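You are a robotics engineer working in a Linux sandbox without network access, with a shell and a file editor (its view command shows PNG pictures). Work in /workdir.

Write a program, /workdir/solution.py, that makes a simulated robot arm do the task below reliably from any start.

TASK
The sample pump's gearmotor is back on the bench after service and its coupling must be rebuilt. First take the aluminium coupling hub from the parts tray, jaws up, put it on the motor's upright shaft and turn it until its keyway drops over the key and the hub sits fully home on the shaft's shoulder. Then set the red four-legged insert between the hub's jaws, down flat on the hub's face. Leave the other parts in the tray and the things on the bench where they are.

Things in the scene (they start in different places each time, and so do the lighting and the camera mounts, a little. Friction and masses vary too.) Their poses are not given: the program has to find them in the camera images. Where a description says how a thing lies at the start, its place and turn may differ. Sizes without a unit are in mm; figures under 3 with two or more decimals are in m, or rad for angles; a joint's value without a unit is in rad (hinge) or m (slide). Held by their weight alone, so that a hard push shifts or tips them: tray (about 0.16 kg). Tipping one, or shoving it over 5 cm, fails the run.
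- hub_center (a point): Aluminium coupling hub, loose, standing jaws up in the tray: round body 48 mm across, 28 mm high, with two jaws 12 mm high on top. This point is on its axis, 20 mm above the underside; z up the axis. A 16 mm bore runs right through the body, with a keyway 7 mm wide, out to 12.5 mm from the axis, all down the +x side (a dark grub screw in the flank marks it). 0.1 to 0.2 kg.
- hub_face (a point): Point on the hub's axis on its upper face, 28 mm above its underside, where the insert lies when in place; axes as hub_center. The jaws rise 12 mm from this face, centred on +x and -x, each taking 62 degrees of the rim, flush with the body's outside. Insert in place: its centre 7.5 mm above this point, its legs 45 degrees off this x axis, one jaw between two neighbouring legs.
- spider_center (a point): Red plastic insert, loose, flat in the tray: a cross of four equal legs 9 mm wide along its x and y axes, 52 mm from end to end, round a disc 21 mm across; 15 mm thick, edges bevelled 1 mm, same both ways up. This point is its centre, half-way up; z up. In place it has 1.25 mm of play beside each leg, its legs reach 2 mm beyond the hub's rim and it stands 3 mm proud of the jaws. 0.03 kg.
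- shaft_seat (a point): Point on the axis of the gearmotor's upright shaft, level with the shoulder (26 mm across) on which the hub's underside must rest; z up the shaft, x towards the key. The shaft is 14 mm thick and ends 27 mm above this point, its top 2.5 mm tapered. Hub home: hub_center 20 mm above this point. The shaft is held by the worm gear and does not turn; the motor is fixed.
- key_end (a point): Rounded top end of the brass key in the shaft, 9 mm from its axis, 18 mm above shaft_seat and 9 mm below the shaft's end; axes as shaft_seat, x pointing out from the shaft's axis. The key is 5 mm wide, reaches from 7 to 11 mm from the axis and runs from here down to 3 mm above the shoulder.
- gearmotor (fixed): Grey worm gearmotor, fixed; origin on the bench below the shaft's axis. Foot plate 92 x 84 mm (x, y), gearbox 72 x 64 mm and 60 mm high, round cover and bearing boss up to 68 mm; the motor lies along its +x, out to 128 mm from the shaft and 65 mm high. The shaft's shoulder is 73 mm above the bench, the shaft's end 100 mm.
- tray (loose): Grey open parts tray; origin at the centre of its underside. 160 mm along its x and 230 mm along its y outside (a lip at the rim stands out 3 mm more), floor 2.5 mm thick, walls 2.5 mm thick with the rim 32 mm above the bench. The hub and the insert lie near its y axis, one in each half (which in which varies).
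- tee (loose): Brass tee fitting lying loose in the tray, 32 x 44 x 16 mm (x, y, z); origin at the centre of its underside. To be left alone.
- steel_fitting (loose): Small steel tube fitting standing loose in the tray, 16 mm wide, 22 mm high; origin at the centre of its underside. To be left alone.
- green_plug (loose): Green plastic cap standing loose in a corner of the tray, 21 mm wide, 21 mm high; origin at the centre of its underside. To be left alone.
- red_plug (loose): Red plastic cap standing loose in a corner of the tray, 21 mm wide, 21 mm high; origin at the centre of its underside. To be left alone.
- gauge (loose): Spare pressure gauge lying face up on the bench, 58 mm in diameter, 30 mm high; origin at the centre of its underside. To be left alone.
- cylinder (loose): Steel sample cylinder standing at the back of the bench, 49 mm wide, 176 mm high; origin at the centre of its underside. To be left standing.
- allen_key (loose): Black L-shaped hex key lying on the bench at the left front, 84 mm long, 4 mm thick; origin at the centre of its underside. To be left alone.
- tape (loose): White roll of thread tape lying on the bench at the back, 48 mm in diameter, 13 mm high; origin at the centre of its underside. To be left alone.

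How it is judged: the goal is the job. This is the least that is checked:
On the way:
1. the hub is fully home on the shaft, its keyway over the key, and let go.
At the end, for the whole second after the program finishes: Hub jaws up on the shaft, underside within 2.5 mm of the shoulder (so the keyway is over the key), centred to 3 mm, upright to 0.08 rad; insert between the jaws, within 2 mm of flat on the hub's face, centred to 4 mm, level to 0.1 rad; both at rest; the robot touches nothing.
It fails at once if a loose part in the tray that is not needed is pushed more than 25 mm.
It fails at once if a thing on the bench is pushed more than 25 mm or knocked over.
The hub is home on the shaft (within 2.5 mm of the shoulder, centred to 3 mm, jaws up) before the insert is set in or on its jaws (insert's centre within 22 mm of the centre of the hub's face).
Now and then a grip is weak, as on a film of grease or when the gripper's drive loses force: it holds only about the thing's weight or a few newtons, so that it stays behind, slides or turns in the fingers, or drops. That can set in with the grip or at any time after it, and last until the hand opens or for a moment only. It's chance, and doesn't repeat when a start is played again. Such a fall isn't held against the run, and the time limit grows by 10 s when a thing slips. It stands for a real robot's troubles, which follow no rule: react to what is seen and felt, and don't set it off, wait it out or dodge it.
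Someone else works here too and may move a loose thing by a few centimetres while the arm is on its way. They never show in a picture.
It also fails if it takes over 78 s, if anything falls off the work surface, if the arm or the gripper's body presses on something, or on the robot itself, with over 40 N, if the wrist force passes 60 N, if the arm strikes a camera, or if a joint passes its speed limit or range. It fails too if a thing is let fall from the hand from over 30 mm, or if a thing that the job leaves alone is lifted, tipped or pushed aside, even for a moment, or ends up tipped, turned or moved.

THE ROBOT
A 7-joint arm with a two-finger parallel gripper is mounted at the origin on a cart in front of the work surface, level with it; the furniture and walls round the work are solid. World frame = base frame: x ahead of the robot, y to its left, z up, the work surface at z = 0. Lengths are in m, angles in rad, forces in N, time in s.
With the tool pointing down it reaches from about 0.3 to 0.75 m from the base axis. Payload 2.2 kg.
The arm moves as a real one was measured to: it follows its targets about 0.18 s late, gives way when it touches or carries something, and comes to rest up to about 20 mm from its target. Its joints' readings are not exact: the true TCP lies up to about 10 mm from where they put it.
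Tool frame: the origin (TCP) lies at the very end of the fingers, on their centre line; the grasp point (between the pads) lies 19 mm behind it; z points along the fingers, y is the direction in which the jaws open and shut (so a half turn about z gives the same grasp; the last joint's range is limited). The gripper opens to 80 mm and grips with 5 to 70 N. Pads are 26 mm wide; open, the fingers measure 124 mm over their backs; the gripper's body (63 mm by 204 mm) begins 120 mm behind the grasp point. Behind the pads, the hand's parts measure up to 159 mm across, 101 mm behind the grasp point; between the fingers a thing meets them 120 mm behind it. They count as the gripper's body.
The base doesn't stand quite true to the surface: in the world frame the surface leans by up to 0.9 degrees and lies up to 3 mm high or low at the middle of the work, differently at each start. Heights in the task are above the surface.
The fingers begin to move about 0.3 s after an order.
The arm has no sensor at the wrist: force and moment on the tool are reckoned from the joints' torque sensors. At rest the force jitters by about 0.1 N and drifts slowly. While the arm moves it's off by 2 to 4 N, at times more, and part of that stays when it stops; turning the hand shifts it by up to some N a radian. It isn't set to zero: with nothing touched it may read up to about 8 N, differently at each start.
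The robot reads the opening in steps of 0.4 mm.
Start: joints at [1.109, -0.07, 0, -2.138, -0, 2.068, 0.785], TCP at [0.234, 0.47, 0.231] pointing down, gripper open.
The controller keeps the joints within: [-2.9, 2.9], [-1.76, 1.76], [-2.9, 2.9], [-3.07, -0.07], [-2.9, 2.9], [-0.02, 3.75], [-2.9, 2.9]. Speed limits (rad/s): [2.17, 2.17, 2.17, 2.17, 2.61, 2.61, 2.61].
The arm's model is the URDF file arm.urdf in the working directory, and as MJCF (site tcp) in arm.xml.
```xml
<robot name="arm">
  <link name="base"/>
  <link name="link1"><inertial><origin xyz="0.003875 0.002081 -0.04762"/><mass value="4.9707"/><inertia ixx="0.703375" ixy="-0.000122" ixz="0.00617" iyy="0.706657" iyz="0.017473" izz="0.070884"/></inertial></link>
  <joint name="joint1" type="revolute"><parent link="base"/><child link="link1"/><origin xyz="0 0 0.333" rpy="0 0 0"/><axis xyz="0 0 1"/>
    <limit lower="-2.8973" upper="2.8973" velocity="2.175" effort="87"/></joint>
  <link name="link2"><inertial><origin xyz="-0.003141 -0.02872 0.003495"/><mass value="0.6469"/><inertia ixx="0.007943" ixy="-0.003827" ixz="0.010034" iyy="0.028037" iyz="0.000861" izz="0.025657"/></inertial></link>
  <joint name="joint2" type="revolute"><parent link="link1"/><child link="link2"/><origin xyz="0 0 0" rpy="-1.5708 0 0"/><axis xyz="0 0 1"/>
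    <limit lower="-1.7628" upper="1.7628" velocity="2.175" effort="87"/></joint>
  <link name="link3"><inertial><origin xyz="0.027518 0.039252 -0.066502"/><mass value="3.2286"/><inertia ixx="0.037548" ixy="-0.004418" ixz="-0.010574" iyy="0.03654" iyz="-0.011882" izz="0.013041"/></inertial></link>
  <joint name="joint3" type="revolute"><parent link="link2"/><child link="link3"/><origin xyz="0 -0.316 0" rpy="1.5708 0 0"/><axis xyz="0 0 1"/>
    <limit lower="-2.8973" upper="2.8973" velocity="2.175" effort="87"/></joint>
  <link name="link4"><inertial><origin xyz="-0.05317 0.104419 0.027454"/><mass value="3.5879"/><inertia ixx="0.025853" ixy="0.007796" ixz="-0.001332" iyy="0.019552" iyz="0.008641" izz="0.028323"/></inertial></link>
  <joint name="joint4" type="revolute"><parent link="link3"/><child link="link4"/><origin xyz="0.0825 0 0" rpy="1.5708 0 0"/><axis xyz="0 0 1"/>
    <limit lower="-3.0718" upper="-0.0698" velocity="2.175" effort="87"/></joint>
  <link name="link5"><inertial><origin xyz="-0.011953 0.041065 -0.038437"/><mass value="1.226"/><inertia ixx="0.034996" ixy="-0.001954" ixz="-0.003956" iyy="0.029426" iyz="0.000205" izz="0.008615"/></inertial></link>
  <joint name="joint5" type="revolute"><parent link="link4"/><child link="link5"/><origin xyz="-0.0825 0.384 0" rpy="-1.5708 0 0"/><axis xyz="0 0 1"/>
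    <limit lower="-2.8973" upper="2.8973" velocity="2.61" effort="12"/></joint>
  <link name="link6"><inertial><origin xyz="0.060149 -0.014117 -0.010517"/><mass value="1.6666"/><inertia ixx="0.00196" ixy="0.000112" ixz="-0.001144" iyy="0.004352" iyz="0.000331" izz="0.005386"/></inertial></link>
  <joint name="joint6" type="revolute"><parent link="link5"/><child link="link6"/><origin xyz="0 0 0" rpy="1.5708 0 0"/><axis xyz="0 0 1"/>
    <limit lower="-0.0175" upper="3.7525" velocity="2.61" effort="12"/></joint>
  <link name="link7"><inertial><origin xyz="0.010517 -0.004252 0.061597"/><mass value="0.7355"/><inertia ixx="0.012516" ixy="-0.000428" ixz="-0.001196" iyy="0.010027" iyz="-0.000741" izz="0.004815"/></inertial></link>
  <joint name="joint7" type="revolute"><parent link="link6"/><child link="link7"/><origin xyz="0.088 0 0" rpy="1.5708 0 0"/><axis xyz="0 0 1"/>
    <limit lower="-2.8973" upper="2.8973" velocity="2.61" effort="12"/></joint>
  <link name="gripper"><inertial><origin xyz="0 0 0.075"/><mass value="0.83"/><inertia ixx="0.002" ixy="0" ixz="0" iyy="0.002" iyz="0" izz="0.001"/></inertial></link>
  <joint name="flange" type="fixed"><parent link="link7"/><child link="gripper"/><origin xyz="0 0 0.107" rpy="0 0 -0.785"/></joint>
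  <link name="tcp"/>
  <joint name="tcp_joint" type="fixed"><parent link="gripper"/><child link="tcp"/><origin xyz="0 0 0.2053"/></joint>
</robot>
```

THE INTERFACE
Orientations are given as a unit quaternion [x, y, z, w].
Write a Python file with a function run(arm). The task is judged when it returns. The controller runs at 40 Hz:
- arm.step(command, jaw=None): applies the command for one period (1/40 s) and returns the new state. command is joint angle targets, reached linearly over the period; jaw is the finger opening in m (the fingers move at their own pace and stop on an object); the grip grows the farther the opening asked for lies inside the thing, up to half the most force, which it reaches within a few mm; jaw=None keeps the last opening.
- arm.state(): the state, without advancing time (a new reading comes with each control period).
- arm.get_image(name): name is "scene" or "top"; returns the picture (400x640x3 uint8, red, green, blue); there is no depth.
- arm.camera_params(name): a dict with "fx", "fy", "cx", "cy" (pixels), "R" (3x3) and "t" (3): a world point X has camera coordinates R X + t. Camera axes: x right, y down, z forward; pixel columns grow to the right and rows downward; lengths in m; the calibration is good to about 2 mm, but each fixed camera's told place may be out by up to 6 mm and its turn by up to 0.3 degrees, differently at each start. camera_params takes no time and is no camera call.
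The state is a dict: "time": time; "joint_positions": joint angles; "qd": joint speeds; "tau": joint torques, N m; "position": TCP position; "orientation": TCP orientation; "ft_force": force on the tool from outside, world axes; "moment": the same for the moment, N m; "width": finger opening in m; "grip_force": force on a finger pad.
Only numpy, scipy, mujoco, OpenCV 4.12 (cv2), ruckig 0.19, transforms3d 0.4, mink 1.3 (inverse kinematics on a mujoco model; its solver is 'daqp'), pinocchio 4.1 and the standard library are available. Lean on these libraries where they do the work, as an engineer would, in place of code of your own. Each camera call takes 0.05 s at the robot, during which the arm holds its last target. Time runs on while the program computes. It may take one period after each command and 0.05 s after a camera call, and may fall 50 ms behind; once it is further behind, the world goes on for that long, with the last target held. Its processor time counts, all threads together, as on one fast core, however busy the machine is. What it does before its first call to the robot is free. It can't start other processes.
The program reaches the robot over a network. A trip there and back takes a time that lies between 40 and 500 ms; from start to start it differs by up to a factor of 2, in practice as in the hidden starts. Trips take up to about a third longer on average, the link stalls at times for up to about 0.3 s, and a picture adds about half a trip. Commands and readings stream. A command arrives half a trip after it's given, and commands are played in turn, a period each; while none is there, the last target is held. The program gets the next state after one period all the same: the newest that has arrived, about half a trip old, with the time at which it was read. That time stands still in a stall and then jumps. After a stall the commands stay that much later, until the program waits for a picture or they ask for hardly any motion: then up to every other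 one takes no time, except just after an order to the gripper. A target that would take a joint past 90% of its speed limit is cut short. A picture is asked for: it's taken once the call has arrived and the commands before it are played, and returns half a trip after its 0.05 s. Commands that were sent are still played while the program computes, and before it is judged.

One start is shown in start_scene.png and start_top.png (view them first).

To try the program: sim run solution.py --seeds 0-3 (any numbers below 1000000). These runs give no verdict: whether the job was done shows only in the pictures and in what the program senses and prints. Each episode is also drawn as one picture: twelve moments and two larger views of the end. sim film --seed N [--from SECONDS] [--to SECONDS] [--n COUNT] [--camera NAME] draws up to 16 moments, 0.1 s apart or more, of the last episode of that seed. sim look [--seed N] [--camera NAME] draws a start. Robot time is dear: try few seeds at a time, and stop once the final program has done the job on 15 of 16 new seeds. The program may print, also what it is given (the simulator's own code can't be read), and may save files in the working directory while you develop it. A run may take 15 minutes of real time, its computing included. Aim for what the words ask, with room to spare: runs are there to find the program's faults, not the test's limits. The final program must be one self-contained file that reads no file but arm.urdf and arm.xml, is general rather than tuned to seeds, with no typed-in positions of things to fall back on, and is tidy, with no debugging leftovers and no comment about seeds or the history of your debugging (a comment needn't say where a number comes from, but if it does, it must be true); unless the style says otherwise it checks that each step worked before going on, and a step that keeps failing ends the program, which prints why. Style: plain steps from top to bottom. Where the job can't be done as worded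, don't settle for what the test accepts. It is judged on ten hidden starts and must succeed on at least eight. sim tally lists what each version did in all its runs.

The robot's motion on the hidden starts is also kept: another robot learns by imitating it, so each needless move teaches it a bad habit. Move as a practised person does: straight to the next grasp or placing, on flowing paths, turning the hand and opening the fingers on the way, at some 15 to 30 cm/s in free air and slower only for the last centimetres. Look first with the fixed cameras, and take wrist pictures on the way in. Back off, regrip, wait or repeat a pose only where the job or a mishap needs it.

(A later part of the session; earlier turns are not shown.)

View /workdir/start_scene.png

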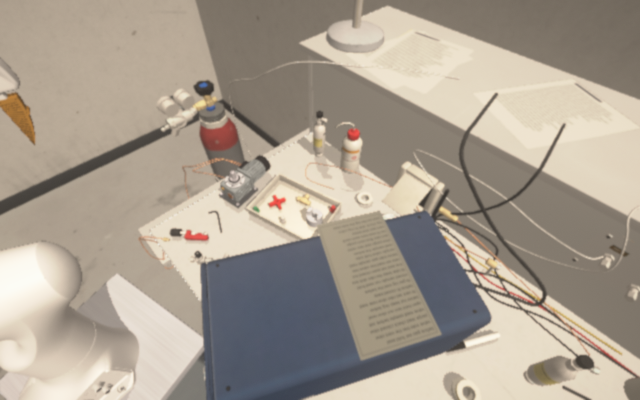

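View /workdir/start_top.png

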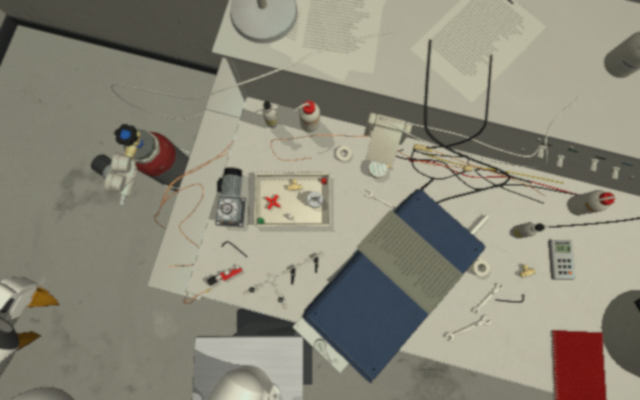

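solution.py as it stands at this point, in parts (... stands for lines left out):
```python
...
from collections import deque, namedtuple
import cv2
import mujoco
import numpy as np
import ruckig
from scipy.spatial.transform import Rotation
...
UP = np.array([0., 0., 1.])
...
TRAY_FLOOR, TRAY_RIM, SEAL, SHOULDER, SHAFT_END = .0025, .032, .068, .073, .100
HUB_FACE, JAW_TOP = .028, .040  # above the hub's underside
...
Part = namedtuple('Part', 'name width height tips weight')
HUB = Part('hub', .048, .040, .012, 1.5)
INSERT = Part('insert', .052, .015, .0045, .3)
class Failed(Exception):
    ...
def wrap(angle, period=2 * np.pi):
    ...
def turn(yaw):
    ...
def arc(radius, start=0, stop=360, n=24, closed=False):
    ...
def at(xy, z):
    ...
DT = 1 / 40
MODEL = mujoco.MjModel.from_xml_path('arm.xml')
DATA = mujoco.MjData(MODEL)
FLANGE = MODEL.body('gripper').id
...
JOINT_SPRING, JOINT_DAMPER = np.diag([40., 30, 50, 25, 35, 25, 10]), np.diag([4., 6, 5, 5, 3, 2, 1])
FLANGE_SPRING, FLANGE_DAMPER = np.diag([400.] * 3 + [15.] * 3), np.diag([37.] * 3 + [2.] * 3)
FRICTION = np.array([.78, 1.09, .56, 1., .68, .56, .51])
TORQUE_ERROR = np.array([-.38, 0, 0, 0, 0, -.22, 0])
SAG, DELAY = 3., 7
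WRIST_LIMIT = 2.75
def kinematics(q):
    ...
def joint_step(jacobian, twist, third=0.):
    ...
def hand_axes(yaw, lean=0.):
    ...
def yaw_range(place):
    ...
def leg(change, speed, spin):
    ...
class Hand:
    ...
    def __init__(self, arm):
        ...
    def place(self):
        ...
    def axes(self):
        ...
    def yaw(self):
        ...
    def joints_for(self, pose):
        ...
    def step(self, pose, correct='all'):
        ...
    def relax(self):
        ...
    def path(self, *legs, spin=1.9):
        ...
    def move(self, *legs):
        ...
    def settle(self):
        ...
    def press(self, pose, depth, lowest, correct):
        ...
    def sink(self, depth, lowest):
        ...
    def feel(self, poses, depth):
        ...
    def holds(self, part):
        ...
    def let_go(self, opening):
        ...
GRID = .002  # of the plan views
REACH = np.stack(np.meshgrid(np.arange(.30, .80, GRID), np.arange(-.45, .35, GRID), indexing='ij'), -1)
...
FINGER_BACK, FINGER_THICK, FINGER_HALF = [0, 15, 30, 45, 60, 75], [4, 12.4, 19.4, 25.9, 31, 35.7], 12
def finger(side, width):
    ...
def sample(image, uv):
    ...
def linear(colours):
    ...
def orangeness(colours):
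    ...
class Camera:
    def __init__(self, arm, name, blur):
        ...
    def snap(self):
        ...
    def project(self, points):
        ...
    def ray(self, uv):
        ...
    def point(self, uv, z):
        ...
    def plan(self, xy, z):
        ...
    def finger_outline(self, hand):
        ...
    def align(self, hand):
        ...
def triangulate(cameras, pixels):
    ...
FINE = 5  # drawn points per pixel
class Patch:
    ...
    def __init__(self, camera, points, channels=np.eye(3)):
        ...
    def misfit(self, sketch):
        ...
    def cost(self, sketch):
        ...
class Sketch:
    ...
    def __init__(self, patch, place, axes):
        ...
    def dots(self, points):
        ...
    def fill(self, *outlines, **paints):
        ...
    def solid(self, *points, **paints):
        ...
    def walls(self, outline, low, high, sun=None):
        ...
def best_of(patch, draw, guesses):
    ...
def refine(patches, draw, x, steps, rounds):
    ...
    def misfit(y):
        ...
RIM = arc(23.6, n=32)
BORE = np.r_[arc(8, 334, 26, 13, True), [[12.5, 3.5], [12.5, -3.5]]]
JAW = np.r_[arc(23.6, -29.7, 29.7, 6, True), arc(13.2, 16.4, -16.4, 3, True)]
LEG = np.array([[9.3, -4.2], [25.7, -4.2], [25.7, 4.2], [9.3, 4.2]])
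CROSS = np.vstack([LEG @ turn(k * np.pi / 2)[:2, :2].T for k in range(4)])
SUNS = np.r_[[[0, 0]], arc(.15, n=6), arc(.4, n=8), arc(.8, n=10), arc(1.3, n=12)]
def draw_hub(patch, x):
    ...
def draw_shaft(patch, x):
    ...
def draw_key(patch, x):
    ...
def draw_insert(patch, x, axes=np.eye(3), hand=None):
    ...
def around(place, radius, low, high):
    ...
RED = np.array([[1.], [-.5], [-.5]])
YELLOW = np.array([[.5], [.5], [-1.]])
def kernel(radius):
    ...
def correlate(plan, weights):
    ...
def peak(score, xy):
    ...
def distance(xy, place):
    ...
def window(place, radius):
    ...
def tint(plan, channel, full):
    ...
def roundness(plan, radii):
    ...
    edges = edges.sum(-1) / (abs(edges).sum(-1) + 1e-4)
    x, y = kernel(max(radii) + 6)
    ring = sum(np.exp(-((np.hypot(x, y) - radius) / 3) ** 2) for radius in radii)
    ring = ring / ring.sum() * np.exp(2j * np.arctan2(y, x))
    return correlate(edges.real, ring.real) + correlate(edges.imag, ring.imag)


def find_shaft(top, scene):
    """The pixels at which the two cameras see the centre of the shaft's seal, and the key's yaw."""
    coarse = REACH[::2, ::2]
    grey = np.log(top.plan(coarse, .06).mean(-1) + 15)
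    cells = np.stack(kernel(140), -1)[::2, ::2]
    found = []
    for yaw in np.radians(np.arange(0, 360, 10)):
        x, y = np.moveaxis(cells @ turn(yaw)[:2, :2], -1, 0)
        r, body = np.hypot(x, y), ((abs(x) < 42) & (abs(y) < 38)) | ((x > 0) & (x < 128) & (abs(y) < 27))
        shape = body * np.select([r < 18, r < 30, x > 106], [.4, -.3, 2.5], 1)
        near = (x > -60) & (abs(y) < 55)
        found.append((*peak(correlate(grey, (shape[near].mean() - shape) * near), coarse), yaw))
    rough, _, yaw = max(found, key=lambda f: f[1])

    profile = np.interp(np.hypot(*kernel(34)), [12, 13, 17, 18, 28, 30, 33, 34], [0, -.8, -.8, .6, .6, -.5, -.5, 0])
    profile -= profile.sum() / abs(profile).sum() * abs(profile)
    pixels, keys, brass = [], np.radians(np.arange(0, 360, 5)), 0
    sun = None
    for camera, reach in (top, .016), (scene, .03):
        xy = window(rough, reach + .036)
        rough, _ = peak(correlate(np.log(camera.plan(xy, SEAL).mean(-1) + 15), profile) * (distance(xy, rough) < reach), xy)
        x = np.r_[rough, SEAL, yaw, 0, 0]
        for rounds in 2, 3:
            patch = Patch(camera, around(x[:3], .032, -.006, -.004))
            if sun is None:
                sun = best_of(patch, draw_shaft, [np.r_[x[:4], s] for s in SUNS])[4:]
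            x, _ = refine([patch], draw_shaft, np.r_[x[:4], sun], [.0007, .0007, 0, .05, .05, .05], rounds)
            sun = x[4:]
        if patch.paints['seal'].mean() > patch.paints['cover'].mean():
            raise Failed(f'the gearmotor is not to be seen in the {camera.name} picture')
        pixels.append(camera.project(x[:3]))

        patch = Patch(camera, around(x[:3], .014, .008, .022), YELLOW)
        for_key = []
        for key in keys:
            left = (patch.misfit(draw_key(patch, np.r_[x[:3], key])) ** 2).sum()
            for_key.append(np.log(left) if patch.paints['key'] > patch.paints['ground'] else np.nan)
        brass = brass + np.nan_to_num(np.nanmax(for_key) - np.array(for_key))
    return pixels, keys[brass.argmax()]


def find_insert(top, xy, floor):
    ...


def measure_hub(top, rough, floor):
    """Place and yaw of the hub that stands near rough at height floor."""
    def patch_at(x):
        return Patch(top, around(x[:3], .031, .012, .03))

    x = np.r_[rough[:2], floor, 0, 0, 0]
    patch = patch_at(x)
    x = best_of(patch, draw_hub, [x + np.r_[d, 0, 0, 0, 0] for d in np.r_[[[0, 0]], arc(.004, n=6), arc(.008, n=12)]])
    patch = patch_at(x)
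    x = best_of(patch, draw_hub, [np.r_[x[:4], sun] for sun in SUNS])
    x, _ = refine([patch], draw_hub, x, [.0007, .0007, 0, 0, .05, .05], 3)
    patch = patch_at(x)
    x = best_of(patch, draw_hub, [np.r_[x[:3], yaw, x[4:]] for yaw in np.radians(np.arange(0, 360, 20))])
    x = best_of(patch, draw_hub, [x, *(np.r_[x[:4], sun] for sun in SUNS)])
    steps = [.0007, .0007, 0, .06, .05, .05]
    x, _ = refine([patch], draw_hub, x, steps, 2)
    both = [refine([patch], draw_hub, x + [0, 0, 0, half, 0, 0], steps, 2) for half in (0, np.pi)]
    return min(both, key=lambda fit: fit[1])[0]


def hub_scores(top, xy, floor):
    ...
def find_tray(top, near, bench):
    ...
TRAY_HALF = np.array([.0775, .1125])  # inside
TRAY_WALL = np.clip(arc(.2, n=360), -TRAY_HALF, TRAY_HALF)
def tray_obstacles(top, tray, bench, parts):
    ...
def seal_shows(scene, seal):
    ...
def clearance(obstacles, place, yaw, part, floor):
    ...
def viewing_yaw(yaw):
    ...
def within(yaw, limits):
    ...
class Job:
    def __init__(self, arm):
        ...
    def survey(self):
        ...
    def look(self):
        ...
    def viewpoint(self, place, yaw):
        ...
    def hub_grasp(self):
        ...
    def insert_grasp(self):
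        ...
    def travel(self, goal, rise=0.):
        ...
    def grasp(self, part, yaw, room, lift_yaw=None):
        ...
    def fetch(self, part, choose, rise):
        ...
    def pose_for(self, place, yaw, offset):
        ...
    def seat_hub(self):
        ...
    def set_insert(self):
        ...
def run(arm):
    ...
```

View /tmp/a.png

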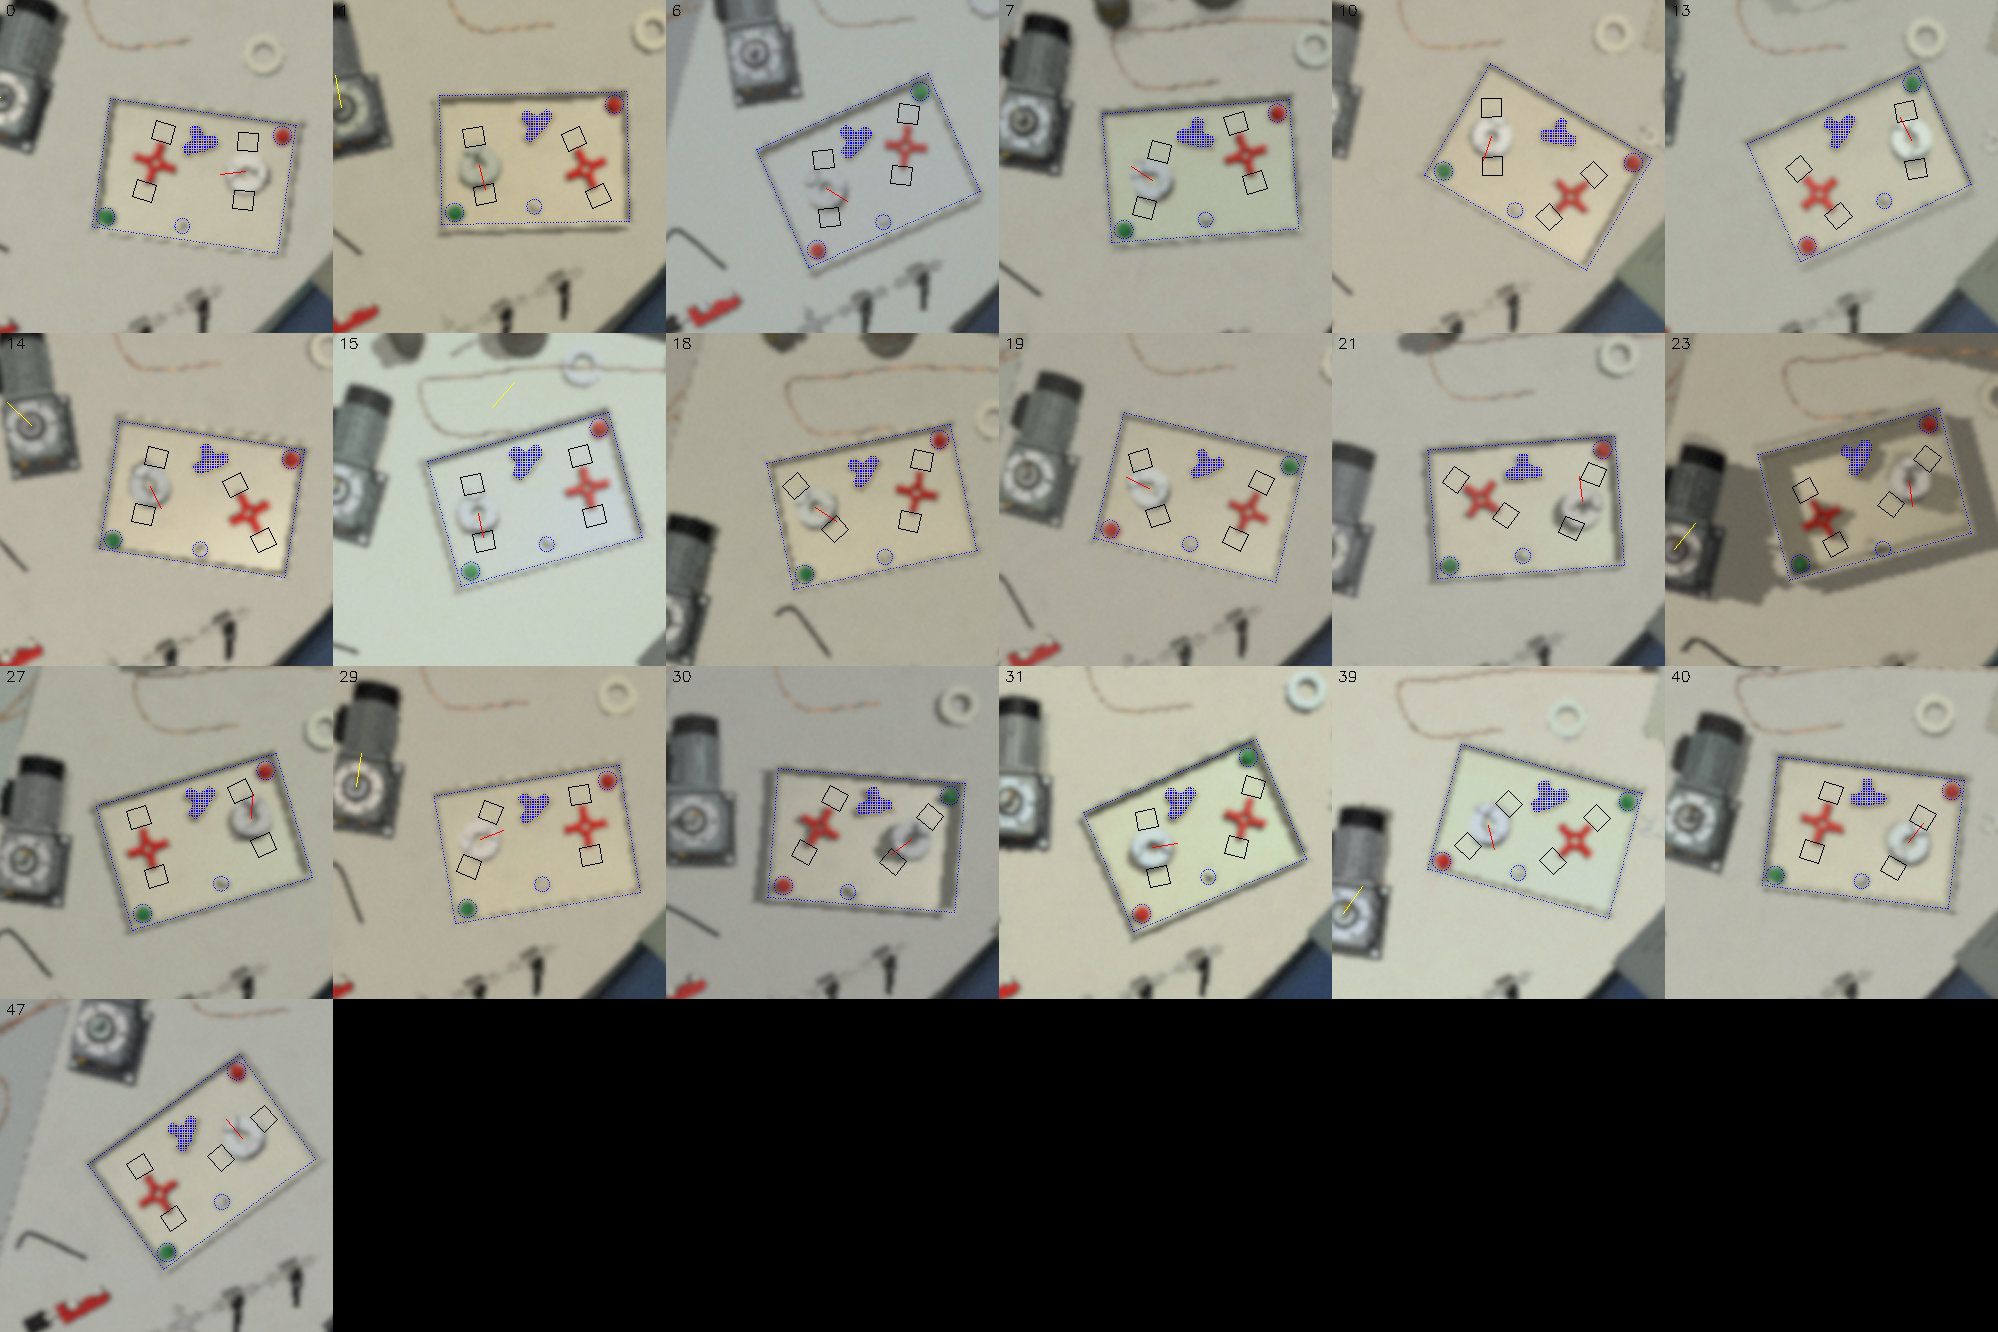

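```bash
cd /workdir; python - <<'E'
s=open('solution.py').read()
a=s.index("def find_shaft"); b=s.index("    pixels, keys, brass")
s=s[:a]+'''def likeness(grey, shape, mask):
    """The normalised correlation of a plan with a shape, inside a mask."""
    shape = (shape - shape[mask].mean()) * mask
    spread = correlate(grey ** 2, mask) - correlate(grey, mask) ** 2 / mask.sum()
    return correlate(grey, shape / np.linalg.norm(shape)) / np.sqrt(np.maximum(spread, 0) + .01 * mask.sum())


def find_shaft(top, scene):
    """The pixels at which the two cameras see the centre of the shaft's seal, and the key's yaw."""
    coarse = REACH[::2, ::2]
    grey = np.log(top.plan(coarse, .06).mean(-1) + 15)
    cells = np.stack(kernel(140), -1)[::2, ::2]
    found = []
    for yaw in np.radians(np.arange(0, 360, 12)):
        x, y = np.moveaxis(cells @ turn(yaw)[:2, :2], -1, 0)
        r, body = np.hypot(x, y), ((abs(x) < 42) & (abs(y) < 38)) | ((x > 0) & (x < 128) & (abs(y) < 27))
        dark = body * np.select([r < 18, r < 30, x > 106], [.6, 0, 2.5], 1)
        found.append((*peak(likeness(grey, -dark, (x > -60) & (abs(y) < 52)), coarse), yaw))
    rough, _, yaw = max(found, key=lambda f: f[1])

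    r = np.hypot(*kernel(34))
    rings = np.interp(r, [11, 14, 17, 20, 28, 32], [.4, 0, 0, 1, 1, .2])
'''+s[b:]
s=s.replace("""        rough, _ = peak(correlate(np.log(camera.plan(xy, SEAL).mean(-1) + 15), profile) * (distance(xy, rough) < reach), xy)
""","""        grey = np.log(camera.plan(xy, SEAL - .002).mean(-1) + 15)
        rough, _ = peak(likeness(grey, rings, r < 34) * (distance(xy, rough) < reach), xy)
""").replace("(top, .016), (scene, .03)","(top, .02), (scene, .04)")
a=s.index("    x = np.r_[rough[:2], floor, 0, 0, 0]"); b=s.index("    x = best_of(patch, draw_hub, [np.r_[x[:3], yaw")
s=s[:a]+'''    x = np.r_[rough[:2], floor, 0, 0, 0]
    patch = patch_at(x)
    fits = []
    for start in x, best_of(patch, draw_hub, [x + np.r_[d, 0, 0, 0, 0] for d in np.r_[arc(.004, n=6), arc(.008, n=12)]]):
        lit = best_of(patch, draw_hub, [np.r_[start[:4], sun] for sun in SUNS])
        fits.append(refine([patch], draw_hub, lit, [.0007, .0007, 0, 0, .05, .05], 2))
    x = min(fits, key=lambda fit: fit[1])[0]
    patch = patch_at(x)
'''+s[b:]
open('solution.py','w').write(s)
E
python dev/p6.py
```

View /tmp/b.png

```text
0 0.79 key 20 hub 271 vs scene None dpos [0.24  0.314] grasp 71 16 placed 181 ins 72 21 scene-top [-2.101  3.74 ]
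1 0.77 key 10 hub 20 vs scene -180 dpos [-0.25  -0.458] grasp 101 29 placed 91 ins 114 19 scene-top [ 6.175 -7.665]
2 0.74 key -75 hub 95 vs scene None dpos [0.024 0.027] grasp 89 16 placed -80 ins 100 19 scene-top [-24.24  -31.088]
3 0.82 key -35 hub 206 vs scene 2 dpos [-0.128 -0.136] grasp 63 18 placed 182 ins 132 22 scene-top [-2.438  2.215]
4 0.78 key -45 hub 339 vs scene 6 dpos [-0.242 -0.13 ] grasp 100 23 placed 76 ins 42 16 scene-top [19.059 19.173]
5 0.76 key -60 hub 169 vs scene None dpos [-0.443  0.075] grasp 51 17 placed 182 ins 137 7 scene-top [13.378 32.501]
6 0.83 key 5 hub 235 vs scene -4 dpos [-0.11  -1.697] grasp -45 34 placed 85 ins 84 15 scene-top [28.237 27.869]
7 0.79 key 35 hub 58 vs scene 177 dpos [0.122 0.048] grasp 101 31 placed 78 ins 107 14 scene-top [-6.39  -1.932]
8 0.78 key -5 hub 0 vs scene 0 dpos [-0.361 -0.099] grasp 90 29 placed 84 ins 64 26 scene-top [2.326 1.776]
9 0.79 key 60 hub 138 vs scene None dpos [ 0.369 -0.083] grasp 85 31 placed 7 ins 103 19 scene-top [14.16  35.438]
10 0.76 key 40 hub 160 vs scene 0 dpos [-0.33 -0.2 ] grasp 48 25 placed -72 ins 43 21 scene-top [-2.753 17.868]
11 0.76 key -55 hub 146 vs scene 4 dpos [-0.066  0.197] grasp 121 29 placed -79 ins 45 9 scene-top [3.611 8.538]
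12 0.78 key -50 hub 39 vs scene None dpos [-0.245 -0.303] grasp 50 22 placed -39 ins 106 17 scene-top [18.074 22.708]
13 0.79 key -70 hub 25 vs scene None dpos [-0.792 -0.769] grasp 101 23 placed 5 ins 130 20 scene-top [-15.488 -25.152]
14 0.79 key 40 hub 206 vs scene -1 dpos [-0.519 -0.172] grasp 80 28 placed -86 ins 117 19 scene-top [ 6.314 15.862]
15 0.77 key -25 hub 192 vs scene 5 dpos [-0.241 -0.204] grasp -56 23 placed 87 ins 104 19 scene-top [-5.741  5.784]
16 0.78 key 40 hub 234 vs scene None dpos [-0.755  1.038] grasp 110 20 placed -84 ins 139 19 scene-top [ -2.913 -10.62 ]
17 the gearmotor is not to be seen in the top picture
18 0.78 key 10 hub 239 vs scene 3 dpos [ 0.011 -0.391] grasp -47 17 placed 84 ins 78 16 scene-top [ 8.203 12.881]
19 0.79 key 5 hub 66 vs scene -179 dpos [ 0.009 -0.047] grasp 70 21 placed 9 ins 65 20 scene-top [-1.093 -7.024]
20 the gearmotor is not to be seen in the top picture
21 0.79 key -60 hub 109 vs scene None dpos [0.15  0.226] grasp 87 28 placed -82 ins 144 17 scene-top [9.128 4.71 ]
22 0.81 key 50 hub 134 vs scene 0 dpos [ 0.036 -0.074] grasp 48 19 placed -36 ins 67 18 scene-top [-0.699 13.429]
23 0.80 key -45 hub 186 vs scene None dpos [-0.111 -0.08 ] grasp 54 19 placed 184 ins 119 18 scene-top [-4.209 -1.034]
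24 0.77 key -45 hub 99 vs scene None dpos [10.514  0.795] grasp 72 17 placed -72 ins 12 16 scene-top [1.396 9.781]
25 the gearmotor is not to be seen in the top picture
26 0.78 key -25 hub 324 vs scene 3 dpos [-0.34  0.6 ] grasp 76 21 placed 87 ins 90 20 scene-top [-0.257  5.387]
27 0.77 key -15 hub 359 vs scene None dpos [-0.356 -0.241] grasp 106 16 placed 92 ins 107 21 scene-top [16.992 31.027]
28 0.80 key 45 hub 357 vs scene None dpos [-0.066 -0.024] grasp 56 17 placed 104 ins 124 23 scene-top [11.773  3.677]
29 0.77 key -10 hub 292 vs scene -3 dpos [-0.288  0.04 ] grasp 68 16 placed 126 ins 100 21 scene-top [17.889 10.465]
30 0.81 key -50 hub 126 vs scene None dpos [-0.268 -0.005] grasp -87 17 placed 97 ins 61 18 scene-top [  9.133 -38.608]
31 0.79 key -35 hub 279 vs scene -1 dpos [ 0.021 -0.173] grasp 93 16 placed 139 ins 75 12 scene-top [-6.407 -4.372]
32 0.79 key 20 hub 68 vs scene 173 dpos [10.216  0.585] grasp 78 16 placed 29 ins 119 24 scene-top [-1.511  3.057]
33 0.81 key -5 hub 140 vs scene 0 dpos [-0.212  0.511] grasp 63 19 placed -81 ins 90 7 scene-top [-20.858 -33.984]
34 0.78 key 50 hub 215 vs scene -3 dpos [ 0.261 -0.205] grasp 81 18 placed -84 ins 83 5 scene-top [ 0.639 -3.494]
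35 0.77 key 70 hub 234 vs scene -177 dpos [-0.311  0.357] grasp 76 20 placed -88 ins 58 19 scene-top [-1.561 15.392]
36 0.77 key 50 hub 153 vs scene None dpos [0.575 0.028] grasp 59 16 placed -44 ins 129 20 scene-top [-4.514 -2.949]
37 0.72 key -5 hub 297 vs scene None dpos [-0.158  0.237] grasp 49 19 placed 107 ins 51 17 scene-top [-33.553 -16.762]
38 0.68 key -30 hub 233 vs scene -175 dpos [-0.267 -0.445] grasp 89 28 placed 186 ins 56 12 scene-top [  6.278 -34.313]
39 0.75 key -35 hub 191 vs scene -6 dpos [-0.329 -0.161] grasp 43 21 placed 177 ins 44 28 scene-top [ 0.639 -8.786]
40 0.71 key -20 hub 144 vs scene None dpos [-0.204  0.233] grasp 74 32 placed -90 ins 72 22 scene-top [2.036 4.459]
41 0.74 key 25 hub 225 vs scene None dpos [ 0.014 -0.34 ] grasp 117 19 placed -83 ins 97 19 scene-top [ -4.892 -12.953]
42 0.71 key -25 hub 313 vs scene 8 dpos [-0.002  0.362] grasp 66 16 placed 89 ins 75 16 scene-top [6.307 5.309]
43 0.72 key -20 hub 240 vs scene -1 dpos [-0.403 -0.379] grasp 49 18 placed 149 ins 56 16 scene-top [16.077 24.479]
44 0.77 key -5 hub 240 vs scene None dpos [ 0.425 -0.254] grasp 67 24 placed 182 ins 98 21 scene-top [14.19  23.009]
45 0.70 key 25 hub 13 vs scene -3 dpos [0.088 0.281] grasp 77 30 placed 89 ins 25 16 scene-top [ -2.438 -12.898]
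46 0.73 key 40 hub 158 vs scene None dpos [-0.241  0.008] grasp 85 16 placed -32 ins -22 23 scene-top [16.483  9.626]
47 0.77 key 35 hub 48 vs scene None dpos [ 0.169 -0.186] grasp 100 29 placed 87 ins 123 20 scene-top [ 4.832 -8.13 ]
```

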